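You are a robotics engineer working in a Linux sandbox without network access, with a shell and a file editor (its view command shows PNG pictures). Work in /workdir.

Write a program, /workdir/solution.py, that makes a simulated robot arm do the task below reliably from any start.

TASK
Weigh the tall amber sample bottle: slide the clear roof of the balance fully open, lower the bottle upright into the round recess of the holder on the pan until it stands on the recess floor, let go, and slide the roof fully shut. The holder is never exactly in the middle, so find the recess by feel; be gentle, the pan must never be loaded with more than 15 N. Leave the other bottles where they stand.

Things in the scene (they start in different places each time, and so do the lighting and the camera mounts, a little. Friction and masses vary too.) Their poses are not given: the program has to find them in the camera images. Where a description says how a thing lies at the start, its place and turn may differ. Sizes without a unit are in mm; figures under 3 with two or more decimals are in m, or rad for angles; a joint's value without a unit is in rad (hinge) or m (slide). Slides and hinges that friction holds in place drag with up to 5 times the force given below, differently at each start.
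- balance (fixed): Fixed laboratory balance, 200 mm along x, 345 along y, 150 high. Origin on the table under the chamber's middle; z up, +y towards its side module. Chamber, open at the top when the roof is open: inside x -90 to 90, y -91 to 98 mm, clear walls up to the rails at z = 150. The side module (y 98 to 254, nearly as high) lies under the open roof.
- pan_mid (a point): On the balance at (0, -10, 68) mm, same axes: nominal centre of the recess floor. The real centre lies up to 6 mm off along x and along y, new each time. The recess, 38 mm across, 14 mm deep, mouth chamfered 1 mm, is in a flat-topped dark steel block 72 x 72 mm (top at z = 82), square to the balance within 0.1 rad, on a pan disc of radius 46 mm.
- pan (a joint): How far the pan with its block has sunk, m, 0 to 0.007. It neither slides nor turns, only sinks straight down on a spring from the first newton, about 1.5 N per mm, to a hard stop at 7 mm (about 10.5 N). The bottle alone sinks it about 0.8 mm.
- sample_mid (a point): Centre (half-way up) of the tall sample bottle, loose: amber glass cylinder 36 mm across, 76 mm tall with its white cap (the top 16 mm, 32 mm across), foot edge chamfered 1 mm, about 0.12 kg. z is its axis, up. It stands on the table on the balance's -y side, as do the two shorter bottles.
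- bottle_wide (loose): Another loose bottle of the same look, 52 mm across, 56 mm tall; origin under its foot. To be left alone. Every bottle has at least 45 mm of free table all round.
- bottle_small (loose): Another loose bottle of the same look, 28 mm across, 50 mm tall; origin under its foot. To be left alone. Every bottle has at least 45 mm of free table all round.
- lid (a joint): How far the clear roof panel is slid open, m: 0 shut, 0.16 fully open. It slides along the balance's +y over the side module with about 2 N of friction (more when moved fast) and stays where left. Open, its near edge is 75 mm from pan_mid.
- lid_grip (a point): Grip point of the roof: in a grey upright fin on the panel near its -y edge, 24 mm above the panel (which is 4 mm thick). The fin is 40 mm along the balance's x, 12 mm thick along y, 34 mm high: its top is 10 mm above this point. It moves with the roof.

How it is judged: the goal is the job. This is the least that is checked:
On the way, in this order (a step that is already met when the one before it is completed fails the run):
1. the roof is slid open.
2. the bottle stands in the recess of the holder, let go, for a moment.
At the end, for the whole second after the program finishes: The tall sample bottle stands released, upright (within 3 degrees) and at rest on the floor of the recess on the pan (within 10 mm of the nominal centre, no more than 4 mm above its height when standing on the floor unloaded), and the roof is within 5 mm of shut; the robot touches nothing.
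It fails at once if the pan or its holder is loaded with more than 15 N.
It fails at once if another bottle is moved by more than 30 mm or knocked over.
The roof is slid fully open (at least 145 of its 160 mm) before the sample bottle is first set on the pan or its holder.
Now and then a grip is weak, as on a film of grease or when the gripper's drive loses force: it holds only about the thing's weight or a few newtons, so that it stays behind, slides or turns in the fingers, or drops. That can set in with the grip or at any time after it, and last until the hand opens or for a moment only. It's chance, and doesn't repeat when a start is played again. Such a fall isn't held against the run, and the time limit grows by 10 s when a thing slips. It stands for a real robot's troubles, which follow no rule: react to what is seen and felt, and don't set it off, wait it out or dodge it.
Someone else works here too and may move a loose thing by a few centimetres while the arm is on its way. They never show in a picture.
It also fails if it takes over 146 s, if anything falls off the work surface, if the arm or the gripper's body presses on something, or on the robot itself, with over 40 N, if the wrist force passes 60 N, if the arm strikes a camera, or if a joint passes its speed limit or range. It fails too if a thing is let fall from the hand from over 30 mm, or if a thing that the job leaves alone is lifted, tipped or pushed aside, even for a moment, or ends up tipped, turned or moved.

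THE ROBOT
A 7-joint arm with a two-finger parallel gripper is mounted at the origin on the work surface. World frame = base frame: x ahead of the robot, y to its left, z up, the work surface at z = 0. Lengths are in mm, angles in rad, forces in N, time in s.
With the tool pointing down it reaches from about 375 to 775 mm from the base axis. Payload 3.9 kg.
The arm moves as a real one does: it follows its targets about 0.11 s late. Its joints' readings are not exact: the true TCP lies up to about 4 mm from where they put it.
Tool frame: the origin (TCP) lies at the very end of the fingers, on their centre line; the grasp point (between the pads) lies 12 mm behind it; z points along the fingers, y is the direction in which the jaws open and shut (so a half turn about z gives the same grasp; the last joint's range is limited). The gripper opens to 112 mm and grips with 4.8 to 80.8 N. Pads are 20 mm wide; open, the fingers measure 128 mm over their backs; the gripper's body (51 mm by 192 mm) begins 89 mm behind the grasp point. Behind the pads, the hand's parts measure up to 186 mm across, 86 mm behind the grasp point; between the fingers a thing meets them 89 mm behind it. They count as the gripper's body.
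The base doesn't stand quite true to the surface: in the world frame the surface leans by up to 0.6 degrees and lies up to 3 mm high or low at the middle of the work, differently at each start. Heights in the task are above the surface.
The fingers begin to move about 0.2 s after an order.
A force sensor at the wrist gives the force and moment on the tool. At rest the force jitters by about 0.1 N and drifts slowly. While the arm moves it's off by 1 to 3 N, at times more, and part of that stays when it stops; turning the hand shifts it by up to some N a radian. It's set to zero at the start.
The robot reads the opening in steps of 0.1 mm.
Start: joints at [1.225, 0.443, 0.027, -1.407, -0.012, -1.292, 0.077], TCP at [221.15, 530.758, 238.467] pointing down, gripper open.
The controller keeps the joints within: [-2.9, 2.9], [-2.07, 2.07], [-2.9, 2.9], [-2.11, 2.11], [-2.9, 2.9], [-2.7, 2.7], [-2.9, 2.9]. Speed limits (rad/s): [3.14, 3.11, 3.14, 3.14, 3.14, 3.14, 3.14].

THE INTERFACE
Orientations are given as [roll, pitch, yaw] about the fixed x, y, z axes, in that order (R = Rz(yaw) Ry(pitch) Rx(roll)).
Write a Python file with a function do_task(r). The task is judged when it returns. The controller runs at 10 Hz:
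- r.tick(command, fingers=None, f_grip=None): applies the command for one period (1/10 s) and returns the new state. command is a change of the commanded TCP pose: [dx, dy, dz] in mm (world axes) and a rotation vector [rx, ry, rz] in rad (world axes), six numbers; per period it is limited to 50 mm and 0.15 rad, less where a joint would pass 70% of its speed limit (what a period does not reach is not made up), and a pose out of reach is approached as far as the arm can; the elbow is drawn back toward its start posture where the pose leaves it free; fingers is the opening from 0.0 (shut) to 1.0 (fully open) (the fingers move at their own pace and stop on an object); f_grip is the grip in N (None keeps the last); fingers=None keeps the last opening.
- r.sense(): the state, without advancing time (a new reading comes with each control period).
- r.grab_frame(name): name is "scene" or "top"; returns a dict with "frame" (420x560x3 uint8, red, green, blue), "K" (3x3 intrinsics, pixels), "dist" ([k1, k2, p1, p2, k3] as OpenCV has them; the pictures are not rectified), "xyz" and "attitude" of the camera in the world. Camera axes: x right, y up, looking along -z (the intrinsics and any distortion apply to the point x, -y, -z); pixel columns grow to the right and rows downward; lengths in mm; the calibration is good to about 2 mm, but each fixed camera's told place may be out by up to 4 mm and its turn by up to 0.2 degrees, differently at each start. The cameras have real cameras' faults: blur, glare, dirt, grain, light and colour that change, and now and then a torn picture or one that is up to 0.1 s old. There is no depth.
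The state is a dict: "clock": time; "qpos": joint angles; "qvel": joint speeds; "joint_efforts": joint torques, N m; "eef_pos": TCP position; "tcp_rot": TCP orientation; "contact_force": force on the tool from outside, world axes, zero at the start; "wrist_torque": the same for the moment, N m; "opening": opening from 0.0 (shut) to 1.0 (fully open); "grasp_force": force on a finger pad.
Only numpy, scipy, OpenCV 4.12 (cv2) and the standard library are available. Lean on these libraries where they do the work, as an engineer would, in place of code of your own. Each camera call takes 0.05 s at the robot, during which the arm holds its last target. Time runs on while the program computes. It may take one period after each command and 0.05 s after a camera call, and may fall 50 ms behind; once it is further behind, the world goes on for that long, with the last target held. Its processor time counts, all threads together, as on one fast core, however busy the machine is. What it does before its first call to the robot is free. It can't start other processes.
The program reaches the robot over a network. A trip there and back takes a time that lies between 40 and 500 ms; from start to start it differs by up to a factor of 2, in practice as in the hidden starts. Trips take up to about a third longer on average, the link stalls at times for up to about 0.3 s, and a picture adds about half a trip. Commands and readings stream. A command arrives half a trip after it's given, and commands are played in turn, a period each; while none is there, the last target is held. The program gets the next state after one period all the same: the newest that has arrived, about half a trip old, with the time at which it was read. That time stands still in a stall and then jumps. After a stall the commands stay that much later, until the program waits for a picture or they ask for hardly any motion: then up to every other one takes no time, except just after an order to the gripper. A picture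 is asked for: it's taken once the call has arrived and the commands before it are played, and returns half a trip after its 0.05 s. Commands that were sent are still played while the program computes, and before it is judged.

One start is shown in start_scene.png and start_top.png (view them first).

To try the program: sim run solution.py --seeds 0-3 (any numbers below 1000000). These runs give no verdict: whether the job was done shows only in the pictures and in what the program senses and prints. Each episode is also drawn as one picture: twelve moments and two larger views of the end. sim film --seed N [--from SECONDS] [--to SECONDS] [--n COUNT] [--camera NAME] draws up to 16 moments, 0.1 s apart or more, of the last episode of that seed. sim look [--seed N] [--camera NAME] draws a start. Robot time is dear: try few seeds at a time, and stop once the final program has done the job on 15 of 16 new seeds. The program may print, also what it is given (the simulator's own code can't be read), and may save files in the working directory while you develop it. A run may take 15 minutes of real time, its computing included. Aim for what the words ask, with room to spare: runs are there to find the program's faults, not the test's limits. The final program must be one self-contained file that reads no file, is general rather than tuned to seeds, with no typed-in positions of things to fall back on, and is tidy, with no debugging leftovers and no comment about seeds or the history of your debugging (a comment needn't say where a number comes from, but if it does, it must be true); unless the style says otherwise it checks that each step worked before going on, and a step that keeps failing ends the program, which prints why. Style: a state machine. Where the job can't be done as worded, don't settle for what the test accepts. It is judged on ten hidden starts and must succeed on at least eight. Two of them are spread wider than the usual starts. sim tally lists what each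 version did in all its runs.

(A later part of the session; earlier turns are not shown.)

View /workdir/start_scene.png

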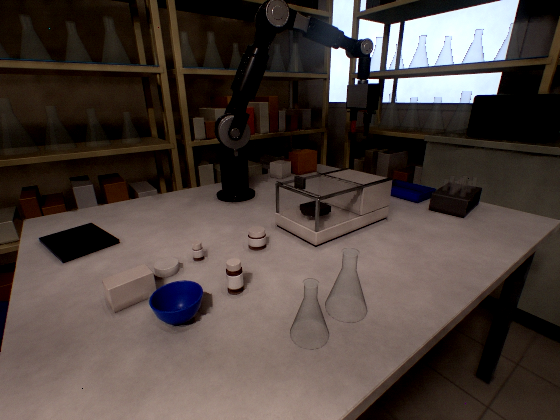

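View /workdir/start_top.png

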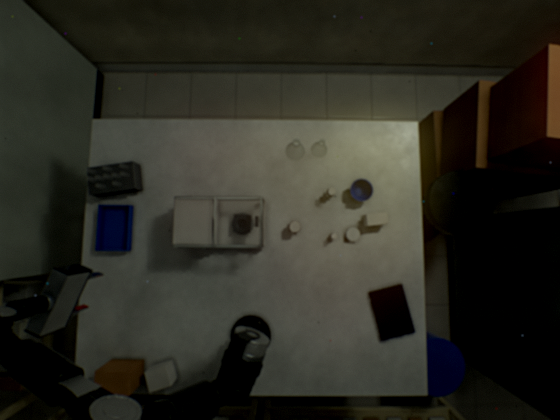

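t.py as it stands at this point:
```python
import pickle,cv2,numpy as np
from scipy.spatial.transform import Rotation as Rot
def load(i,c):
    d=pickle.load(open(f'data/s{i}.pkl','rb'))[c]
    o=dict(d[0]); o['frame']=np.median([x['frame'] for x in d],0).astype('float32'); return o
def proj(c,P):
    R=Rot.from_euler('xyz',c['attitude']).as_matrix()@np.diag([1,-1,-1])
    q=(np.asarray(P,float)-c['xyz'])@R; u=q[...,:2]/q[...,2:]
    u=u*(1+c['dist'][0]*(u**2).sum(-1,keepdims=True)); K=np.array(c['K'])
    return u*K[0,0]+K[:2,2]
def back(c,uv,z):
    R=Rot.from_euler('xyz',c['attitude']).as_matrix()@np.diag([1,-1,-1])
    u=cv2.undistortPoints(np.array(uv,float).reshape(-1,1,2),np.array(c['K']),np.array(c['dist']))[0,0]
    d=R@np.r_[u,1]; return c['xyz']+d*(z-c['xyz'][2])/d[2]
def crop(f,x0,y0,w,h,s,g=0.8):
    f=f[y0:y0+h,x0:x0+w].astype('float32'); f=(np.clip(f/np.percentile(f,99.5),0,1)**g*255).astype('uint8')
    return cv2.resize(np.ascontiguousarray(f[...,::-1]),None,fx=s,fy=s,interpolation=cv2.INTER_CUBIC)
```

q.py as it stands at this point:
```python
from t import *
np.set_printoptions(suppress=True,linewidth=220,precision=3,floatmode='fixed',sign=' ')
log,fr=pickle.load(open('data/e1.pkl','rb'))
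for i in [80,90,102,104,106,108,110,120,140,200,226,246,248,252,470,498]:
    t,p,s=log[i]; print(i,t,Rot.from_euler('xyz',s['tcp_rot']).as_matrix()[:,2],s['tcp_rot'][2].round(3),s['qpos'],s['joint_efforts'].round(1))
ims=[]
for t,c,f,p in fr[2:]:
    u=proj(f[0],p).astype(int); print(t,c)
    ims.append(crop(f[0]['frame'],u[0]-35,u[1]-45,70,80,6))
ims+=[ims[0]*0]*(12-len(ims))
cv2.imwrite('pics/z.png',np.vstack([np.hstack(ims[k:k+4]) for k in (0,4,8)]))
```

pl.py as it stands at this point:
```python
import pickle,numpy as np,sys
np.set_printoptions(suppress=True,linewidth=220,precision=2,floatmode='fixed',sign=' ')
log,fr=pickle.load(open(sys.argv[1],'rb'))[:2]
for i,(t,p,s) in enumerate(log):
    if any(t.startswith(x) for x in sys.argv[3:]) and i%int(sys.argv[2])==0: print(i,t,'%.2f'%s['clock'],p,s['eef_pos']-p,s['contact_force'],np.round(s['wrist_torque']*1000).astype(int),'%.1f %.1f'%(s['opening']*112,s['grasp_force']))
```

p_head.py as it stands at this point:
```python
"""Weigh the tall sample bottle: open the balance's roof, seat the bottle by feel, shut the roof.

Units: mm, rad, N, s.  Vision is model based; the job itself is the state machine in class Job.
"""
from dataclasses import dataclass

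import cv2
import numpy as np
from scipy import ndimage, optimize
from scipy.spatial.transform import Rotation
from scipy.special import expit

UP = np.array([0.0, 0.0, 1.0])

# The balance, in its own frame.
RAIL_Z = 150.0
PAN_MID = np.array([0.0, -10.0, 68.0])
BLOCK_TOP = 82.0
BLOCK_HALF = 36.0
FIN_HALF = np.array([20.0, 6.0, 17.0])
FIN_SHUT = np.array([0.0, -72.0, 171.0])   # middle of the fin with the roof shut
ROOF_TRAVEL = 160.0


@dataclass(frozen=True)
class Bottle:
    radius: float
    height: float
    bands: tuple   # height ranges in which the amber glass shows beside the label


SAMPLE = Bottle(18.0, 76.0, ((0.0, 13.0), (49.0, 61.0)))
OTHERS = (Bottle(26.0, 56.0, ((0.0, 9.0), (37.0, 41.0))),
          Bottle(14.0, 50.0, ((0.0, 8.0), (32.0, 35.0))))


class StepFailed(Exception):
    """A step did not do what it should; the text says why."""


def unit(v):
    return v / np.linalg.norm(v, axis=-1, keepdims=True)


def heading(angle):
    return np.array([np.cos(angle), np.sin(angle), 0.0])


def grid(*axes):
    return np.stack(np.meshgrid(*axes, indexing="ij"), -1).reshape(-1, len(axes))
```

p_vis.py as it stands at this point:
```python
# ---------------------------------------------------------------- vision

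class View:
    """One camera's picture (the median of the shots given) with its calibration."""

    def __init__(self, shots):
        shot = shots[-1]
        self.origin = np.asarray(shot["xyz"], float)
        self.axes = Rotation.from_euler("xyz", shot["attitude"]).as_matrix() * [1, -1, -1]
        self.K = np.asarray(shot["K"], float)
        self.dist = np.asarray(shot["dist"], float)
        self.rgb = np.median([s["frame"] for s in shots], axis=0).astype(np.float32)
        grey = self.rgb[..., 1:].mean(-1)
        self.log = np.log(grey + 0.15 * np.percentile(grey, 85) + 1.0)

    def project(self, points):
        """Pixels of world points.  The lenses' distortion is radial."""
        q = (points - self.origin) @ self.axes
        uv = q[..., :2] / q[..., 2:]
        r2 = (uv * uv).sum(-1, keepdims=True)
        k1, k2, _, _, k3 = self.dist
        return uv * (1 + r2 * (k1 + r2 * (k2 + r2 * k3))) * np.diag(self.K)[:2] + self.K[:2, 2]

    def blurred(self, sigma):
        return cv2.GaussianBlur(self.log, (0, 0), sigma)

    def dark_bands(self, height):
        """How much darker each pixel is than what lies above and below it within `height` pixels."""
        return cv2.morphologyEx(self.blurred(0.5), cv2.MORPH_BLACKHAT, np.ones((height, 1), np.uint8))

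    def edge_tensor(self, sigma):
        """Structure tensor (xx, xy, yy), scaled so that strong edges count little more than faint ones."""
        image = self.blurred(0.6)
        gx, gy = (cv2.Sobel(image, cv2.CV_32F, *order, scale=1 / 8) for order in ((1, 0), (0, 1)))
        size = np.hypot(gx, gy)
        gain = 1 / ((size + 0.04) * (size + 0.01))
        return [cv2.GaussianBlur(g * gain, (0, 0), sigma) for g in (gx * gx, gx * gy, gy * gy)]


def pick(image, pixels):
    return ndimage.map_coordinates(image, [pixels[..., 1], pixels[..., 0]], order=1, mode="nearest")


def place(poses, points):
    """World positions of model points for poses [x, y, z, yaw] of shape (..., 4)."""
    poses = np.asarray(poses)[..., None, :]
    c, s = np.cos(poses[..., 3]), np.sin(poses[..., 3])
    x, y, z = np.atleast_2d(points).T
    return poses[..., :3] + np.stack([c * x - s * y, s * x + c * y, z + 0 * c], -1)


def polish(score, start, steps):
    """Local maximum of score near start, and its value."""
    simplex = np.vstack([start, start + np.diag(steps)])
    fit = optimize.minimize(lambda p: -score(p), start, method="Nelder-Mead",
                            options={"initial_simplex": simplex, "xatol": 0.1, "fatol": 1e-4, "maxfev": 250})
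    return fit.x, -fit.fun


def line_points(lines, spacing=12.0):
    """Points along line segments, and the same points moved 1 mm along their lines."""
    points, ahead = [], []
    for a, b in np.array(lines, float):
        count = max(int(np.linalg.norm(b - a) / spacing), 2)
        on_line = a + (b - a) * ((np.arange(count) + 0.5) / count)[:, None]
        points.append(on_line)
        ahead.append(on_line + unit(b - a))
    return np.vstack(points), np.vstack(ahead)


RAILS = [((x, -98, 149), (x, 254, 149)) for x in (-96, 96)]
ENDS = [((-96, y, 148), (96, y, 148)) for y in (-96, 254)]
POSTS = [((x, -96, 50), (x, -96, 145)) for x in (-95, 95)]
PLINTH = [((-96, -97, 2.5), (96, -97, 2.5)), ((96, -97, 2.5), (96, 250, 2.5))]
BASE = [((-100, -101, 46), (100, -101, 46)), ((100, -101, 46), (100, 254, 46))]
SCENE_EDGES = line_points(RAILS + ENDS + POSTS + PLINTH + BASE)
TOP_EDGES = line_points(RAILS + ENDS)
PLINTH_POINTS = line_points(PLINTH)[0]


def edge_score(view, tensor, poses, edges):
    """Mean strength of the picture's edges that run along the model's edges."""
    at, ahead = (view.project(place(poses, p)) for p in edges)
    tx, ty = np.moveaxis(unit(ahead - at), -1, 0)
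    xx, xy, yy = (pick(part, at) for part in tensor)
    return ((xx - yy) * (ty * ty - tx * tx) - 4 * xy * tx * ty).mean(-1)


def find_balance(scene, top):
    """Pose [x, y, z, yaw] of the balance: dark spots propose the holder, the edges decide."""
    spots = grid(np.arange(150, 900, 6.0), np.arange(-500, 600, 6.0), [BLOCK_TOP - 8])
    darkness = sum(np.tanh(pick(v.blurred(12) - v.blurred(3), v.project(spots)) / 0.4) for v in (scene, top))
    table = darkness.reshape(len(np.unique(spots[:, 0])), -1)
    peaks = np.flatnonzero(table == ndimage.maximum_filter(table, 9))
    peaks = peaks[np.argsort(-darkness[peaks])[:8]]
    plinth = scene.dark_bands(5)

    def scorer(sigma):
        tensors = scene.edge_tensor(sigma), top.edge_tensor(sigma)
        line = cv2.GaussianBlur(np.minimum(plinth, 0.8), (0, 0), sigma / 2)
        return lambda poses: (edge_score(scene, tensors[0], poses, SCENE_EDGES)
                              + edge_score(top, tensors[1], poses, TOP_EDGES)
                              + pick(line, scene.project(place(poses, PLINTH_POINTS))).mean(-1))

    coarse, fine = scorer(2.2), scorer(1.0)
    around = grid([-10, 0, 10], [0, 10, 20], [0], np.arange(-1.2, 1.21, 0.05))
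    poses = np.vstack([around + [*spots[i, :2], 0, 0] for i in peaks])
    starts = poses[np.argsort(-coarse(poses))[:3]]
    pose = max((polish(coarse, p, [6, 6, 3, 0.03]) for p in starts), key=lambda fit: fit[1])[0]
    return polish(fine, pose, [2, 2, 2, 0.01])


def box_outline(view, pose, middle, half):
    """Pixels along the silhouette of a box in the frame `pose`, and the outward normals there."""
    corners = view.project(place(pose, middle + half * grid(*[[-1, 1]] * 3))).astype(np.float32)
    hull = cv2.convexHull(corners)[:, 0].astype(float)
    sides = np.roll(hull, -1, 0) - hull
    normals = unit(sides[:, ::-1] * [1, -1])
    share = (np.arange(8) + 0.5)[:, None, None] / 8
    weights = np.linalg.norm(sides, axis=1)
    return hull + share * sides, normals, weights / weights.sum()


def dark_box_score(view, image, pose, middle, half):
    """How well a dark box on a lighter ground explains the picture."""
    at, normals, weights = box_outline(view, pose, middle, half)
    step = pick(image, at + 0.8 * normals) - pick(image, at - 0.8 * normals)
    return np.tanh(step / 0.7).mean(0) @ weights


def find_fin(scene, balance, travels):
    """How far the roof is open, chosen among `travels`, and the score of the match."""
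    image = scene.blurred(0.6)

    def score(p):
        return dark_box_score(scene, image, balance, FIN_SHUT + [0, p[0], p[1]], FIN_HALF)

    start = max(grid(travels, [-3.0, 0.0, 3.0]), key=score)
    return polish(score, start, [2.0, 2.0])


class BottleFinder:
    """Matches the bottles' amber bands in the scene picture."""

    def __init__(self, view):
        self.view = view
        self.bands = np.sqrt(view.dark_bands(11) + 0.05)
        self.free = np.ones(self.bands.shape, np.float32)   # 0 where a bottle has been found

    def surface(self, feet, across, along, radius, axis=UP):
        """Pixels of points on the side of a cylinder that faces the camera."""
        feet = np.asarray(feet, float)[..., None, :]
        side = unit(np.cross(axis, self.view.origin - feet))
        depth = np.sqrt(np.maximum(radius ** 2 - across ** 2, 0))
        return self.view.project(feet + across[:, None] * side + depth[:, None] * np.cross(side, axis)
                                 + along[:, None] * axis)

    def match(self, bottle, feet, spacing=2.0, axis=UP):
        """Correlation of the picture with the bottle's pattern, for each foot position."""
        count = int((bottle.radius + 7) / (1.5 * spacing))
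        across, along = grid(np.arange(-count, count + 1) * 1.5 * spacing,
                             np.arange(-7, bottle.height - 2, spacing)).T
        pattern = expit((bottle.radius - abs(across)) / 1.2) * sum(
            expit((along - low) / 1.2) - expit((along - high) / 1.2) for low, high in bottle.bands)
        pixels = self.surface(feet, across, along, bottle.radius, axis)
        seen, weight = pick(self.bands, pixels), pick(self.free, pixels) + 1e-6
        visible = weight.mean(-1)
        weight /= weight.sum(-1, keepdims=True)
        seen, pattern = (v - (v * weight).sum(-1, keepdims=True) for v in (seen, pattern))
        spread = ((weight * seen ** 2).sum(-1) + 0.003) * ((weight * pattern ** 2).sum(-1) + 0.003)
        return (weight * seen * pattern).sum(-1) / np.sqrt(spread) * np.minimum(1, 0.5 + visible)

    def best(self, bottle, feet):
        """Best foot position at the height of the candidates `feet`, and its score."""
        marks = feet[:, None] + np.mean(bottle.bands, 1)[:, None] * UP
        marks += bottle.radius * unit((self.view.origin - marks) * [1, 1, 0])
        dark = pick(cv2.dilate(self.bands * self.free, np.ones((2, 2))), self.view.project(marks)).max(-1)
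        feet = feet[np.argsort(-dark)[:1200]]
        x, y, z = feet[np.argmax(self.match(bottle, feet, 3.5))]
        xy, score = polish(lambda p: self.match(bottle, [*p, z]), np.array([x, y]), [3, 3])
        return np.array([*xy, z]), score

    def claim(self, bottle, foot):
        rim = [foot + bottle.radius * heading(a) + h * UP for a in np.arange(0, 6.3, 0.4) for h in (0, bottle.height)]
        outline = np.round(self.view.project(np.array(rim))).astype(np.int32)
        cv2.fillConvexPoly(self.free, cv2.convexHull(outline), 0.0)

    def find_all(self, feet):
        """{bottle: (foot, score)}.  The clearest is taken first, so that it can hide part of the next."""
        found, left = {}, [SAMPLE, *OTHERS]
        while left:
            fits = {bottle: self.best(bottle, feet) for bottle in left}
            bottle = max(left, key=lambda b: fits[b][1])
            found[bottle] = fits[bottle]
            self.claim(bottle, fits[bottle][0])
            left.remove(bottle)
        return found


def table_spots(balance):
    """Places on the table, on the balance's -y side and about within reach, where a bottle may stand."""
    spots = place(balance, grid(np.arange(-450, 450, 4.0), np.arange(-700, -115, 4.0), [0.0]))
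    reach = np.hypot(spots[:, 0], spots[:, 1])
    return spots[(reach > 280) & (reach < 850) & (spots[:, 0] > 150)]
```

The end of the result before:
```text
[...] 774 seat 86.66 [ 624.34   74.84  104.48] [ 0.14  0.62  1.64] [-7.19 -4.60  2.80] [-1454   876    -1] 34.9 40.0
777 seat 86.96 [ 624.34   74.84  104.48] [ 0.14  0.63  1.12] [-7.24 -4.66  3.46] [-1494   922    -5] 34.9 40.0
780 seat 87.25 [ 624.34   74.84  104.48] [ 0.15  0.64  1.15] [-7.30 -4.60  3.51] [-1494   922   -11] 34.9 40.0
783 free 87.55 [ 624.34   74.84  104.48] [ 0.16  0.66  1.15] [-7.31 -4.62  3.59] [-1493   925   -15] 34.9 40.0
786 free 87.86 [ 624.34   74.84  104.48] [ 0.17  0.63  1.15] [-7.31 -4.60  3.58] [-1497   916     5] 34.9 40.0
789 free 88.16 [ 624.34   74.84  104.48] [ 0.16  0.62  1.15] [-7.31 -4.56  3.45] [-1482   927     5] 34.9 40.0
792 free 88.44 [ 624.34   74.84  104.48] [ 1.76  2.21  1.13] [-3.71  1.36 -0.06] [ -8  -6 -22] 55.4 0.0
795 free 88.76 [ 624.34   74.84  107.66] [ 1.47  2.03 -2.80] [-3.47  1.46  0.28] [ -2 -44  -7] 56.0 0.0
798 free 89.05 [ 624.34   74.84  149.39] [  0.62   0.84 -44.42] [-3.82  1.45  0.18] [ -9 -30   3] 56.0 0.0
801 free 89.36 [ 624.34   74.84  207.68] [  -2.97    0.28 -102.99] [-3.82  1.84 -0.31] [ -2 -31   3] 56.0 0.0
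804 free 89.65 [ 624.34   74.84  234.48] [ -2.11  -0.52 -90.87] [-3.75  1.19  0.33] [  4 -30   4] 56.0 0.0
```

```bash
cd /workdir; python3 - <<'E'
s=open('p_head.py').read()
s=s.replace("-72.0, 171.0","-80.0, 171.0").replace("from dataclasses import dataclass","from collections import Counter, deque\nfrom dataclasses import dataclass")
s=s.replace("BLOCK_TOP = 82.0\nBLOCK_HALF = 36.0\n","BLOCK_TOP = 82.0\nBLOCK_HALF = np.array([36.0, 36.0, 10.0])\nRECESS_DEPTH = 14.0\nPAN_SPRING = 1.5   # N/mm\n").replace("RAIL_Z = 150.0\n","FRONT_Y = -100.0\n")
s=s.replace('''def unit(v):''','''class Slipped(StepFailed):
    """The thing in the hand is no longer held as it was gripped."""


def unit(v):''')
open('p_head.py','w').write(s)
s=open('p_vis.py').read()
s=s.replace('''class BottleFinder:''','''def find_holder(views, balance):
    """The holder block's offset from its nominal place, along the balance's x and y."""
    images = [view.blurred(0.6) for view in views]

    def score(p):
        x, y, turn = p
        pose = [*place(balance, PAN_MID * [1, 1, 0] + [x, y, 0])[0], balance[3] + 0.03 * turn]
        middle = (BLOCK_TOP - BLOCK_HALF[2]) * UP
        fit = sum(dark_box_score(view, image, pose, middle, BLOCK_HALF) for view, image in zip(views, images))
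        return fit - 5e-4 * (x * x + y * y + turn * turn)

    start = max(grid([-4.0, 0.0, 4.0], [-4.0, 0.0, 4.0], [0.0]), key=score)
    return np.clip(polish(score, start, [2.0, 2.0, 1.0])[0][:2], -6, 6)


class BottleFinder:''')
open('p_vis.py','w').write(s)
E
cat > p_job.py <<'E'
# ---------------------------------------------------------------- arm

PERIOD = 0.1
LAG = 9             # periods after which a command surely shows in the readings
FULL_OPENING = 112.0
FOOT_LEVER = 0.26   # m from the wrist sensor to the held bottle's foot


class Arm:
    """Commands absolute poses and keeps the recent readings."""

    def __init__(self, robot):
        self.robot = robot
        self.readings = deque([robot.sense()], maxlen=10)
        self.target = self.position.copy()
        self.rotation = Rotation.from_euler("xyz", self.readings[-1]["tcp_rot"])
        self.yaw = self.readings[-1]["tcp_rot"][2]
        self.fresh = True           # False while the link stalls
        self.held_width = None      # opening that the fingers must keep
        self.order = {}
        self.zero = {"contact_force": np.zeros(3), "wrist_torque": np.zeros(3)}

    @property
    def position(self):
        return np.asarray(self.readings[-1]["eef_pos"], float)

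    @property
    def opening(self):
        return self.readings[-1]["opening"] * FULL_OPENING

    @property
    def clock(self):
        return self.readings[-1]["clock"]

    def mean(self, key, count):
        return np.mean([reading[key] for reading in list(self.readings)[-count:]], axis=0)

    def tare(self):
        self.zero = {key: self.mean(key, 4) for key in self.zero}

    def force(self, count=2):
        return self.mean("contact_force", count) - self.zero["contact_force"]

    def side_force(self):
        """Level force on the held bottle's foot, from the moment, which motion disturbs less than the force."""
        moment = self.mean("wrist_torque", 2) - self.zero["wrist_torque"]
        return np.array([-moment[1], moment[0], 0.0]) / FOOT_LEVER

    def step(self, target=None, rotation=None):
        target = self.target if target is None else np.asarray(target, float)
        rotation = self.rotation if rotation is None else rotation
        command = [*(target - self.target), *(rotation * self.rotation.inv()).as_rotvec()]
        reading = self.robot.tick(command, **self.order)
        self.target, self.rotation, self.order = target, rotation, {}
        self.fresh = reading["clock"] > self.clock
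        self.readings.append(reading)
        if self.held_width is not None and abs(self.opening - self.held_width) > 2.0:
            width, self.held_width = self.held_width, None
            raise Slipped(f"the opening went from {width:.1f} to {self.opening:.1f} mm")

    def creep(self, velocity):
        """One period at this velocity; stands still while no news come."""
        self.step(self.target + velocity * PERIOD * self.fresh)

    def hold(self, periods=LAG):
        for _ in range(periods):
            self.step()

    def move(self, target, yaw=None, speed=400.0, force_limit=None):
        """Smooth straight move with the tool pointing down; `speed` is the peak."""
        start, start_yaw = self.target, self.yaw
        yaw = start_yaw if yaw is None else yaw
        distance = np.linalg.norm(target - start)
        duration = max(1.57 * distance / speed, np.sqrt(distance / 180), abs(yaw - start_yaw) * 1.1, PERIOD)
        count = int(np.ceil(duration / PERIOD))
        for share in (1 - np.cos(np.pi * np.arange(1, count + 1) / count)) / 2:
            self.yaw = start_yaw + share * (yaw - start_yaw)
            self.step(start + share * (target - start), Rotation.from_euler("xyz", [np.pi, 0, self.yaw]))
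            self.check_force(force_limit)

    def check_force(self, limit):
        """Backs off upward if the tool has run into something."""
        if limit is not None and self.force(1)[2] > limit:
            self.step(self.position + 15 * UP)
            raise StepFailed("the fingers ran into something")

    def settle(self, force_limit=None):
        """Waits until the arm rests at its target."""
        for waited in range(1, 25):
            self.step()
            self.check_force(force_limit)
            moved = np.linalg.norm(self.position - self.readings[-min(3, len(self.readings))]["eef_pos"])
            if waited >= 4 and self.fresh and moved < 1.0 and np.linalg.norm(self.position - self.target) < 2.5:
                return
        miss = np.linalg.norm(self.position - self.target)
        if miss > 5.0:
            self.target = self.position.copy()
            raise StepFailed(f"the arm stopped {miss:.0f} mm short of its target")

    def rise(self, height):
        if self.target[2] < height:
            self.move(np.array([*self.target[:2], height]))

    def yaw_for(self, jaw_angle, at):
        """Tool yaw that opens the jaws along jaw_angle, with little turning and within the last joint's range."""
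        options = jaw_angle + np.pi / 2 + np.pi * np.arange(-3, 3)
        options = options[abs(options - np.arctan2(at[1], at[0])) < 2.2]
        return options[np.argmin(abs(options - self.yaw))]

    def set_fingers(self, width, force=None):
        """The order goes out with the next period."""
        self.held_width = None
        self.order = {"fingers": width / FULL_OPENING, "f_grip": force}

    def grip(self, width, force):
        """Closes on a thing of this width, and from then on watches that it stays."""
        self.set_fingers(0.0, force)
        self.hold(LAG - 2)
        for _ in range(25):
            self.step()
            openings = [reading["opening"] * FULL_OPENING for reading in list(self.readings)[-3:]]
            if self.fresh and np.ptp(openings) < 0.3 and self.opening < width + 2.5:
                break
        if abs(self.opening - width) > 2.5:
            raise StepFailed(f"the fingers closed to {self.opening:.1f} mm, not to {width:.0f}")
        self.held_width = self.opening

    def release(self, width):
        self.set_fingers(width)
        for _ in range(30):
            self.step()
            if self.opening > width - 1.5:
                return
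        raise StepFailed("the fingers did not open")

    def look(self, camera, shots=1):
        return View([self.robot.grab_frame(camera) for _ in range(shots)])


# ---------------------------------------------------------------- job

TRAVEL_Z = 240.0        # TCP height that clears the balance, also with the bottle in the hand
FIN_GRIP_Z = 169.0
FIN_OPENING = 50.0
FIN_FORCE = 15.0
STOP_FORCE = 13.0       # more than the roof's friction can be
GRIP_Z = 38.0           # TCP above the held bottle's foot
LOOK_Z = 105.0          # TCP height from which the fingers don't hide the bottle
BOTTLE_OPENING = 78.0
BOTTLE_FORCE = 40.0
RELEASE_OPENING = 56.0
MAX_SLIDE = 26.0        # how far the bottle can slide down before the opening shows it
FEEL_SPEED = 4.0
PRELOAD = 2.4           # how far the pan is held down during the search
SPIRAL_PITCH = 3.5
SPIRAL_RADIUS = 15.0
DIP = 1.0
MIN_BOTTLE_SCORE = 0.62
MAX_FAILURES = 4


class Job:
    """Each state is a method that returns the next state, or raises StepFailed."""

    def __init__(self, robot):
        self.arm = Arm(robot)
        self.balance = None     # pose as the cameras see it
        self.fin = None         # place of the roof's fin
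        self.roof_open = None   # its travel from shut
        self.recess = None      # best guess of the recess
        self.bottle = None      # place at which the bottle was last seen on the table
        self.block_z = None     # TCP height at which the held bottle meets the unloaded block
        self.start_z = None     # TCP height from which the bottle is lowered by feel

    def run(self):
        after_failure = {
            self.locate: self.locate,
            self.open_roof: self.refind_fin,
            self.pick_up: self.pick_up,
            self.lift: self.put_back,
            self.carry: self.put_back,
            self.touch: self.put_back,
            self.search: self.put_back,
            self.seat: self.put_back,
            self.regrip: self.put_back,
            self.put_back: self.put_back,
            self.let_go: self.let_go,
            self.inspect: self.inspect,
            self.shut_roof: self.shut_roof,
            self.refind_fin: self.refind_fin,
        }
        failures = Counter()
        state = self.locate
        while state is not None:
            try:
                state = state()
            except StepFailed as reason:
                print(f"{self.arm.clock:.1f} s: {state.__name__} failed: {reason}")
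                failures[state] += 1
                if failures[state] >= MAX_FAILURES:
                    print(f"Giving up: {state.__name__} keeps failing.")
                    return
                state = after_failure[state]
        print(f"Done after {self.arm.clock:.1f} s: the bottle is in the recess and the roof is shut.")

    @property
    def slide_axis(self):
        return heading(self.balance[3] + np.pi / 2)

    # -- the balance and its roof

    def locate(self):
        scene, top = self.arm.look("scene", 2), self.arm.look("top", 2)
        self.balance, score = find_balance(scene, top)
        if score < 0.6:
            raise StepFailed("the balance is not seen")
        self.note_fin(scene, np.arange(-6, 70, 3.0))
        offset = find_holder((scene, top), self.balance)
        self.recess = place(self.balance, PAN_MID + [*offset, 0])[0] * [1, 1, 0]
        self.note_bottles(scene)
        return self.open_roof

    def note_fin(self, scene, travels):
        (travel, _), score = find_fin(scene, self.balance, travels)
        if score < 0.3:
            raise StepFailed("the roof's fin is not seen")
        self.roof_open = travel
        self.fin = place(self.balance, FIN_SHUT + [0, travel, 0])[0] * [1, 1, 0]

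    def refind_fin(self):
        self.arm.release(FIN_OPENING)
        self.arm.rise(TRAVEL_Z)
        self.note_fin(self.arm.look("scene", 2), np.arange(-6, ROOF_TRAVEL + 7, 3.0))
        return self.open_roof

    def slide_roof(self, goal):
        """Grips the fin and slides the roof against its stop at travel `goal`."""
        arm = self.arm
        direction = self.slide_axis * (1 if goal > 0 else -1)
        if arm.target[2] < TRAVEL_Z - 20:
            arm.release(FIN_OPENING)
            arm.rise(TRAVEL_Z)
        arm.set_fingers(FIN_OPENING)
        arm.move(self.fin + (TRAVEL_Z - 20) * UP, arm.yaw_for(self.balance[3] + np.pi / 2, self.fin))
        arm.settle()
        arm.tare()
        arm.move(self.fin + FIN_GRIP_Z * UP, speed=70, force_limit=12)
        arm.settle(force_limit=12)
        arm.tare()
        arm.grip(2 * FIN_HALF[1], FIN_FORCE)
        start = arm.position
        way = abs(goal - self.roof_open)
        try:
            arm.move(arm.target + direction * max(way - 3, 0), speed=90)
            arm.hold(LAG - 2)
            limit = min(STOP_FORCE, max(-arm.force() @ direction, 2.0) + 4.0)
            while -arm.force(1) @ direction < limit:
                if (arm.target - start) @ direction > way + 40:
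                    raise StepFailed("the roof's stop is not felt")
                arm.creep(6.0 * direction)
            arm.hold(4)
        finally:
            moved = ((arm.position - start) @ self.slide_axis)
            self.roof_open += moved
            self.fin = self.fin + ((arm.position - self.fin) @ self.slide_axis) * self.slide_axis
            strain = (arm.target - arm.position) @ direction
            arm.held_width = None
            arm.move(arm.target - direction * max(strain - 3, 0))
        arm.hold(2)
        arm.release(FIN_OPENING)
        arm.rise(TRAVEL_Z - 20)

    def open_roof(self):
        self.slide_roof(ROOF_TRAVEL)
        if abs(self.roof_open - ROOF_TRAVEL) > 12:
            raise StepFailed(f"the roof stopped {self.roof_open:.0f} mm open")
        self.roof_open = ROOF_TRAVEL
        return self.pick_up

    def shut_roof(self):
        self.slide_roof(0.0)
        self.arm.settle()
        if self.roof_open > 3:
            raise StepFailed(f"the roof stopped {self.roof_open:.0f} mm from shut")
        return None

    # -- fetching the bottle

    def note_bottles(self, scene):
        """Notes where the sample bottle stands; returns the others that are seen, with their places."""
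        found = BottleFinder(scene).find_all(table_spots(self.balance))
        seen = {bottle: foot * [1, 1, 0] for bottle, (foot, score) in found.items() if score > MIN_BOTTLE_SCORE}
        if SAMPLE not in seen:
            raise StepFailed("the sample bottle is not seen standing on the table")
        self.bottle = seen.pop(SAMPLE)
        self.neighbours = seen
        self.sight = np.arctan2(*(scene.origin - self.bottle)[1::-1])

    def jaw_angle(self):
        """Along the camera's line of sight, where its error is largest, unless something is in the way."""
        def cost(angle):
            ends = np.array([heading(angle), -heading(angle)])
            fingers = self.bottle + (BOTTLE_OPENING / 2 + 4) * ends
            gaps = [np.linalg.norm(fingers - foot, axis=1).min() - other.radius - 10
                    for other, foot in self.neighbours.items()]
            to_balance = FRONT_Y - (self.bottle - self.balance[:3]) @ self.slide_axis
            along = abs(ends[0] @ self.slide_axis)
            gaps.append(to_balance - 96 * along - 26 * np.sqrt(1 - min(along, 1) ** 2))
            return abs(angle - self.sight) + 0.3 * sum(max(12 - gap, 0) for gap in gaps)

        return min(self.sight + np.linspace(-np.pi / 2, np.pi / 2, 37), key=cost)

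    def pick_up(self):
        arm = self.arm
        if arm.target[2] < LOOK_Z:
            arm.release(BOTTLE_OPENING)
            arm.rise(LOOK_Z)
        arm.set_fingers(BOTTLE_OPENING)
        for _ in range(4):
            aim = self.bottle
            yaw = arm.yaw_for(self.jaw_angle(), aim)
            if np.linalg.norm((arm.target - aim)[:2]) > 50 or abs(yaw - arm.yaw) > 0.3:
                arm.rise(TRAVEL_Z - 20)
                arm.move(aim + (TRAVEL_Z - 20) * UP, yaw)
            arm.move(aim + LOOK_Z * UP, yaw)
            arm.hold(2)
            self.note_bottles(arm.look("scene"))
            if np.linalg.norm(self.bottle - aim) < 4:
                break
        else:
            raise StepFailed("the bottle does not stay in one place")
        arm.hold(4)
        arm.tare()
        arm.move((aim + self.bottle) / 2 + GRIP_Z * UP, speed=70, force_limit=8)
        arm.settle(force_limit=8)
        arm.grip(2 * SAMPLE.radius - 0.5, BOTTLE_FORCE)
        self.block_z = GRIP_Z + BLOCK_TOP
        return self.lift

    def lift(self):
        """Lifts the bottle a little, and looks whether it has come along."""
        arm = self.arm
        lift = 18.0
        before = arm.look("scene")
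        arm.move(arm.target + lift * UP)
        arm.hold(4)
        after = arm.look("scene")
        rise = foot_height(after, self.bottle, self.balance[2]) - foot_height(before, self.bottle, self.balance[2])
        print('rise', rise)
        if rise < lift - 6:
            raise Slipped(f"the bottle rose {rise:.0f} mm with a hand that rose {lift:.0f}")
        return self.carry

    def carry(self):
        arm = self.arm
        self.start_z = self.block_z + MAX_SLIDE + 4
        arm.rise(TRAVEL_Z)
        arm.move(self.recess + TRAVEL_Z * UP, arm.yaw_for(self.balance[3], self.recess))
        arm.move(self.recess + self.start_z * UP)
        arm.settle()
        return self.touch

    def put_back(self):
        raise StepFailed("todo")

    # -- finding the recess by feel

    def surface_z(self, count=2):
        """TCP height at which the bottle would just touch what it now presses on."""
        return self.arm.mean("eef_pos", count)[2] + self.arm.force(count)[2] / PAN_SPRING

    def give_way(self):
        """Velocity that yields to the push of the recess's chamfer and wall."""
        push = self.arm.side_force()
        size = np.linalg.norm(push)
        return push * 0.3 * max(size - 0.8, 0) / max(size, 0.1)

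    def lower(self, lowest, force):
        """Lowers the bottle until it is pushed up with this force; False if `lowest` comes first."""
        arm = self.arm
        while arm.target[2] > lowest:
            if arm.force()[2] > force:
                return True
            rubbing = np.linalg.norm(arm.side_force()) > 4.0
            arm.creep(self.give_way() - (0.1 if rubbing else 1.0) * FEEL_SPEED * UP)
        return False

    def rest(self, periods=LAG):
        for _ in range(periods):
            self.arm.creep(self.give_way())

    def touch(self):
        """Lowers the bottle until it rests on something: the block or, with luck, the recess floor."""
        arm = self.arm
        arm.hold(3)
        arm.tare()
        while True:
            if not self.lower(self.block_z - RECESS_DEPTH - 10, 1.0):
                raise StepFailed("the holder is not felt")
            self.rest()
            if arm.force(3)[2] > 1.5:
                break
        surface = self.surface_z(3)
        print('touch', surface, arm.position, arm.force(3))
        if surface < self.block_z - RECESS_DEPTH / 2:
            self.block_z = surface + RECESS_DEPTH
            return self.let_go
        self.block_z = surface
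        return self.search

    def press_to(self, height):
        """Brings the true height of the TCP to `height`; the arm must be at rest."""
        arm = self.arm
        arm.move(arm.target + np.clip(height - arm.position[2], -PRELOAD, 10) * UP)

    def search(self):
        """Slides the lightly pressed bottle along a spiral until the pan rises around it."""
        arm = self.arm
        self.press_to(self.block_z - PRELOAD)
        centre, angle = arm.target, 0.0
        trace = deque([self.block_z] * 20, maxlen=40)
        per_radian = SPIRAL_PITCH / (2 * np.pi)
        while per_radian * angle < SPIRAL_RADIUS:
            angle += arm.fresh * 1.15 * FEEL_SPEED * PERIOD / (per_radian * np.hypot(angle, 1))
            arm.step(centre + per_radian * angle * heading(angle))
            surface = self.surface_z(1)
            if surface < np.median(trace) - DIP or np.linalg.norm(arm.side_force()) > 4.0:
                self.block_z = float(np.median(trace))
                arm.step([*arm.position[:2], centre[2]])
                return self.seat
            trace.append(surface)
        raise StepFailed("the recess is not felt")

    def seat(self):
        """Lets the chamfer lead the bottle in, and lowers it to the floor."""
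        arm = self.arm
        self.rest(LAG + 2)
        if arm.force(3)[2] > 1.5:
            self.rest()
        if arm.force(3)[2] > 1.5:
            print('missed', arm.position, arm.force(3))
            return self.search
        floor = self.block_z - RECESS_DEPTH
        self.lower(floor - 2.2, 2.0)
        self.rest()
        depth = self.block_z - self.surface_z(3)
        print('seat', depth, arm.position, arm.force(3))
        if depth < 3:
            return self.search
        if abs(depth - RECESS_DEPTH) > 2.5 or arm.force(3)[2] < 0.8:
            raise StepFailed(f"the floor is not felt; the bottle went {depth:.1f} mm deep")
        return self.let_go

    def regrip(self):
        raise StepFailed("todo")

    def let_go(self):
        arm = self.arm
        self.recess = arm.position * [1, 1, 0]
        arm.release(RELEASE_OPENING)
        arm.hold(3)
        arm.move(arm.target + 45 * UP, speed=100)
        arm.rise(TRAVEL_Z)
        return self.inspect

    def inspect(self):
        self.arm.look("scene", 2)
        return self.shut_roof


def do_task(r):
    Job(r).run()
E
cat >> p_vis.py <<'E'
def foot_height(scene, near, table_z):
    """Height, as it appears, of the foot band of the sample bottle that is held above `near`."""
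    finder = BottleFinder(scene)
    foot_only = Bottle(SAMPLE.radius, 30.0, SAMPLE.bands[:1])
    side = unit(np.cross(UP, scene.origin - near))
    offsets = grid(np.arange(-8, 9, 2.0), table_z + np.arange(-10, 32, 1.0))
    feet = near + offsets[:, :1] * side + offsets[:, 1:] * UP
    return feet[np.argmax(finder.match(foot_only, feet)), 2]


E
cat > dev.py <<'E'


import pickle, sys
class _Rec:
    def __init__(s,r): s.r=r; s.log=[]; s.fr=[]; s.job=None
    def tag(s):
        f=sys._getframe(); t=''
        while f.f_back:
            if f.f_back.f_code.co_name=='run': t=f.f_code.co_name; break
            f=f.f_back
        return t
    def sense(s): return s.r.sense()
    def tick(s,c,**k):
        st=s.r.tick(c,**k); s.log.append((s.tag(),s.job.arm.target+np.array(c[:3]),st)); return st
    def grab_frame(s,n):
        f=s.r.grab_frame(n); s.fr.append((s.tag(),n,f,s.job.arm.target.copy())); return f
def do_task(r):
    np.set_printoptions(suppress=True,precision=2)
    w=_Rec(r); w.job=j=Job(w)
    try: j.run()
    finally:
        key='%d_%d'%(abs(w.fr[0][2]['xyz'][0])*100%10000,len(w.log))
        pickle.dump((w.log,w.fr,dict(balance=j.balance,recess=j.recess)),open(f'data/r_{key}.pkl','wb'))
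        tl=[];last=None
        for t,p,s in w.log:
            if t!=last: tl.append('%s@%.0f'%(t,s['clock'])); last=t
        print(key,' '.join(tl))
        c=[s for t,p,s in w.log if t in('touch','search','seat','regrip')]
        if c: print('peak pan force',max(np.linalg.norm(s['contact_force']-c[3]['contact_force']) for s in c).round(1))
E
cat > b.sh <<'E'
cat p_head.py p_vis.py p_job.py > solution.py; cat solution.py dev.py > x.py
E
sh b.sh; sim run x.py --seeds 0,1,3,4 || sim run x.py --seeds 3-6
```

```text
seed 0: ran (77.33 s, 0.91 s of it while the program computed)
  peaks (forces smoothed over 0.04 s; joint_speed as a share of its limit): {'wrist_N': 25.35, 'joint_speed': 0.59}
  printed:
    rise 32.0
    touch 121.65387266874086 [596.33  29.26 118.72] [-0.35  0.42  4.34]
    seat 13.904335204655425 [591.31  28.79 106.06] [0.17 0.83 2.37]
    Done after 75.6 s: the bottle is in the recess and the roof is shut.
    9610_690 open_roof@3 pick_up@19 lift@27 carry@29 touch@33 search@42 seat@49 let_go@57 shut_roof@61
    peak pan force 9.3
seed 1: ran (72.51 s, 1.01 s of it while the program computed)
  peaks (forces smoothed over 0.04 s; joint_speed as a share of its limit): {'wrist_N': 31.13, 'joint_speed': 0.45}
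  printed:
    rise 19.0
    touch 117.72437114894416 [648.87 152.76 115.12] [-0.17 -0.49  3.83]
    seat 13.7868199810422 [648.8 149.  102.1] [ 0.17 -0.14  2.58]
    Done after 70.9 s: the bottle is in the recess and the roof is shut.
    118_655 open_roof@3 pick_up@16 lift@24 carry@26 touch@30 search@40 seat@48 let_go@54 shut_roof@58
    peak pan force 7.8
seed 3: ran (68.71 s, 1.23 s of it while the program computed)
  peaks (forces smoothed over 0.04 s; joint_speed as a share of its limit): {'wrist_N': 28.06, 'joint_speed': 0.45}; upsets: ['sample was moved 25 mm at 18.4 s']
  printed:
    rise 19.0
    touch 119.91211123632732 [567.64 111.36 117.46] [-2.93 -0.84  3.69]
    seat 13.151809072225646 [565.26 110.93 104.34] [-0.34  0.47  3.62]
    Done after 67.1 s: the bottle is in the recess and the roof is shut.
    1040_611 open_roof@3 pick_up@17 lift@26 carry@28 touch@32 search@42 seat@42 let_go@49 shut_roof@52
    peak pan force 5.9
seed 4: ran (27.94 s, 1.0 s of it while the program computed)
  peaks (forces smoothed over 0.04 s; joint_speed as a share of its limit): {'wrist_N': 29.47, 'joint_speed': 0.64}
  printed:
    rise -10.0
    25.9 s: lift failed: the bottle rose -10 mm with a hand that rose 18
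    25.9 s: put_back failed: todo
    25.9 s: put_back failed: todo
    25.9 s: put_back failed: todo
    25.9 s: put_back failed: todo
    Giving up: put_back keeps failing.
    1478_218 open_roof@3 pick_up@17 lift@25
seed 0 drawn, picture: /workdir/pics/film_14_0.png
seed 1 drawn, picture: /workdir/pics/film_14_1.png
seed 3 drawn, picture: /workdir/pics/film_14_3.png
seed 4 drawn, picture: /workdir/pics/film_14_4.png
4 run
```

```bash
cd /workdir; cat > q.py <<'E'
from t import *
import sys
rows=[]
for k in sys.argv[1:]:
    log,fr,_=pickle.load(open(f'data/r_{k}.pkl','rb')); ims=[]
    for t,c,f,p in [x for x in fr if x[0]=='pick_up'][-1:]+[x for x in fr if x[0] in('lift','inspect')][:3]:
        p=p.copy(); p[2]=110 if t=='inspect' else 50
        u=proj(f,p).astype(int); ims.append(crop(f['frame'],u[0]-35,u[1]-35,70,70,6))
    ims+=[ims[0]*0]*(4-len(ims)); rows.append(np.hstack(ims))
cv2.imwrite('pics/z.png',np.vstack(rows))
E
python3 q.py 9610_690 118_655 1040_611 1478_218;  python3 pl.py data/r_9610_690.pkl 2 search seat | tail -55
```

View /workdir/pics/z.png

```text
402 search 45.65 [ 597.02   33.08  118.54] [ 2.78 -2.22  0.64] [-1.38 -0.19  2.41] [-114    4   -1] 35.1 40.0
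404 search 45.86 [ 596.13   33.32  118.54] [ 3.59 -0.72  0.63] [-1.33 -0.31  2.68] [-113   17    2] 35.1 40.0
406 search 46.06 [ 595.21   33.36  118.54] [ 2.47  0.01 -0.58] [-0.64 -0.07  4.69] [ -22 -214   -3] 35.1 40.0
408 search 46.24 [ 594.29   33.22  118.54] [ 1.78  0.52 -1.62] [-0.68 -0.37  6.26] [ -74 -266   -8] 35.1 40.0
410 search 46.46 [ 593.43   32.89  118.54] [ 1.94  1.25 -1.39] [-0.43  0.08  5.58] [ -46 -268   -3] 35.1 40.0
412 search 46.64 [ 592.65   32.40  118.54] [ 1.89  1.98 -1.44] [-0.44 -0.10  5.82] [   7 -296   -7] 35.1 40.0
414 search 46.85 [ 591.98   31.76  118.54] [ 1.70  2.66 -1.43] [-0.39  0.23  5.73] [  75 -285   -1] 35.1 40.0
416 search 47.05 [ 591.43   31.02  118.54] [ 1.43  3.34 -1.45] [-0.53  0.23  5.67] [ 109 -276  -13] 35.1 40.0
418 search 47.25 [ 591.04   30.18  118.54] [ 1.16  4.09 -1.43] [-0.33  0.47  5.68] [ 124 -284  -20] 35.1 40.0
420 search 47.45 [ 590.80   29.29  118.54] [ 0.71  4.91 -1.51] [-0.37  0.33  5.81] [ 135 -236  -18] 35.1 40.0
422 search 47.65 [ 590.73   28.37  118.54] [ 0.27  5.79 -1.48] [-0.53  0.29  5.69] [ 158 -232   -5] 35.1 40.0
424 search 47.85 [ 590.82   27.45  118.54] [-0.13  6.67 -1.50] [-0.36  0.26  5.79] [ 155 -210  -13] 35.1 40.0
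426 search 48.06 [ 591.06   26.56  118.54] [-0.60  7.50 -1.53] [-0.29  0.30  5.78] [ 134 -193  -23] 35.1 40.0
428 search 48.25 [ 591.45   25.72  118.54] [-1.05  8.36 -1.49] [-0.44  0.25  5.77] [ 165 -208   -7] 35.1 40.0
430 search 48.46 [ 591.97   24.96  118.54] [-1.59  9.11 -1.53] [-0.65  0.19  5.77] [ 126 -163  -10] 35.1 40.0
432 search 48.62 [ 592.61   24.30  118.54] [-2.23  9.65 -1.53] [-0.79  0.59  5.85] [316 -67  -9] 35.1 40.0
434 search 48.85 [ 593.34   23.74  118.54] [-2.94  9.17 -1.56] [-1.39  1.13  5.62] [366  72 -20] 35.1 40.0
436 search 49.04 [ 594.16   23.31  118.54] [-3.69  8.80 -1.54] [-1.22  1.04  5.78] [379  88  -5] 35.1 40.0
438 search 49.25 [ 595.03   23.01  118.54] [-4.55  8.04 -1.59] [ 0.55 -1.39 -0.72] [-477 -456   -9] 35.1 40.0
440 seat 49.44 [ 590.49   31.04  118.54] [ 1.46 -2.77 -0.62] [-4.04  2.92 -1.19] [794 847  -7] 35.1 40.0
442 seat 49.64 [ 590.36   31.19  118.54] [ 1.81 -3.68  0.28] [-7.09  6.73 -2.23] [ 1713  1580    52] 35.1 40.0
444 seat 49.85 [ 590.04   31.54  118.54] [ 1.93 -2.95  0.29] [-2.23  1.42 -1.17] [ 253  264   23] 35.1 40.0
446 seat 50.06 [ 589.95   31.64  118.54] [ 1.04 -2.22 -0.90] [-1.21  0.34 -1.32] [-2 66 -5] 35.1 40.0
448 seat 50.25 [ 589.95   31.64  118.54] [ 0.72 -0.77  0.21] [-0.64 -1.06 -1.25] [-354  -78   -9] 35.1 40.0
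450 seat 50.44 [ 589.96   31.61  118.54] [ 0.58 -0.50  0.71] [ 0.08 -2.12 -1.49] [-649 -289   -5] 35.1 40.0
452 seat 50.66 [ 590.02   31.50  117.74] [ 0.52 -0.16  1.59] [ 0.68 -2.86 -1.53] [-847 -449  -27] 35.1 40.0
454 seat 50.73 [ 590.11   31.34  116.94] [ 0.42 -0.00  2.38] [ 0.70 -3.05 -1.41] [-892 -492  -20] 35.1 40.0
456 seat 51.05 [ 590.16   31.26  116.90] [ 0.30  0.16  2.38] [ 1.06 -3.53 -1.02] [-988 -587   -7] 35.1 40.0
458 seat 51.25 [ 590.28   31.07  116.82] [ 0.17  0.37  2.15] [ 0.80 -3.64 -0.76] [-1003  -460    -5] 35.1 40.0
460 seat 51.44 [ 590.38   30.87  116.74] [ 0.11  0.54  2.10] [ 0.39 -3.61 -0.79] [-994 -376  -12] 35.1 40.0
462 seat 51.65 [ 590.46   30.69  116.66] [ 0.08  0.75  2.17] [ 0.19 -3.47 -0.76] [-967 -337   -9] 35.1 40.0
464 seat 51.86 [ 590.54   30.50  116.58] [ 0.07  0.96  2.24] [ 0.05 -3.58 -0.85] [-977 -307    8] 35.1 40.0
466 seat 52.06 [ 590.60   30.32  116.14] [ 0.02  1.11  2.63] [ 0.19 -3.30 -0.52] [-952 -340   -3] 35.1 40.0
468 seat 52.25 [ 590.68   30.14  115.70] [-0.13  1.27  1.74] [ 0.90 -4.05 -0.84] [-1104  -533   -29] 35.1 40.0
470 seat 52.45 [ 590.79   29.93  115.62] [-0.31  1.45  1.37] [ 1.36 -4.45 -0.50] [-1181  -657   -13] 35.1 40.0
472 seat 52.65 [ 590.92   29.70  115.54] [-0.31  1.71  0.93] [ 0.81 -4.13 -0.68] [-1144  -466   -22] 35.1 40.0
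474 seat 52.85 [ 591.03   29.47  115.46] [-0.40  1.95  0.70] [ 0.92 -4.30 -0.76] [-1164  -497   -16] 35.1 40.0
476 seat 53.03 [ 591.13   29.24  115.38] [-0.54  1.96  0.64] [ 0.31 -3.39 -0.85] [-877 -353   -2] 35.1 40.0
478 seat 53.26 [ 591.21   29.08  114.94] [-0.77  1.59  0.73] [-0.31 -1.30 -1.09] [-368 -188   -9] 35.1 40.0
480 seat 53.45 [ 591.24   29.03  114.14] [-0.86  1.34  1.36] [-1.12  0.12 -0.92] [-16   7   0] 35.1 40.0
482 seat 53.65 [ 591.24   29.03  113.34] [-0.85  0.97  2.03] [-1.15  0.30 -1.19] [10 47 -3] 35.1 40.0
484 seat 53.85 [ 591.24   29.03  112.54] [-0.90  0.71  2.31] [-1.44  0.11 -1.30] [  8  84  17] 35.1 40.0
486 seat 54.04 [ 591.24   29.03  111.74] [-0.12  0.72  2.58] [-1.41  0.20 -1.01] [  0  61   4] 35.1 40.0
488 seat 54.26 [ 591.24   29.03  110.94] [ 0.45  0.84  2.86] [-1.21  0.03 -0.91] [ 12  52   2] 35.1 40.0
490 seat 54.45 [ 591.24   29.03  110.14] [ 0.70  0.90  3.12] [-1.95  0.16 -0.94] [-47 233   9] 35.1 40.0
492 seat 54.65 [ 591.23   29.03  109.34] [ 0.89  0.86  3.38] [-3.49 -0.44 -0.77] [-159  583    5] 35.1 40.0
494 seat 54.84 [ 591.15   29.00  108.54] [ 1.05  0.76  3.54] [-4.30 -0.59 -0.85] [-184  826   20] 35.1 40.0
496 seat 55.06 [ 591.03   28.98  107.74] [ 1.09  0.54  3.05] [-3.57  0.16 -1.04] [-32 533   5] 35.1 40.0
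498 seat 55.26 [ 590.96   28.97  106.94] [ 1.08  0.53  2.93] [-2.45  0.26 -1.01] [-19 275  10] 35.1 40.0
500 seat 55.44 [ 590.95   28.97  106.14] [ 0.99  0.38  2.92] [-1.43  0.55 -1.10] [51 95 -1] 35.1 40.0
502 seat 55.65 [ 590.95   28.97  105.34] [ 0.59  0.31  2.82] [-1.36  0.20 -1.15] [ 13  62  11] 35.1 40.0
504 seat 55.86 [ 590.95   28.97  105.34] [ 0.41  0.35  1.98] [-1.41  0.35 -0.30] [ 29  34   3] 35.1 40.0
506 seat 56.06 [ 590.95   28.97  105.34] [ 0.38 -0.18  1.30] [-1.39  0.98  0.79] [174  76  -8] 35.1 40.0
508 seat 56.26 [ 590.95   28.97  105.34] [ 0.38 -0.18  0.82] [-1.34  0.99  1.29] [ 208   58   18] 35.1 40.0
510 seat 56.46 [ 590.95   28.97  105.34] [ 0.36 -0.14  0.76] [-1.22  1.03  1.31] [ 210    8   16] 35.1 40.0
```

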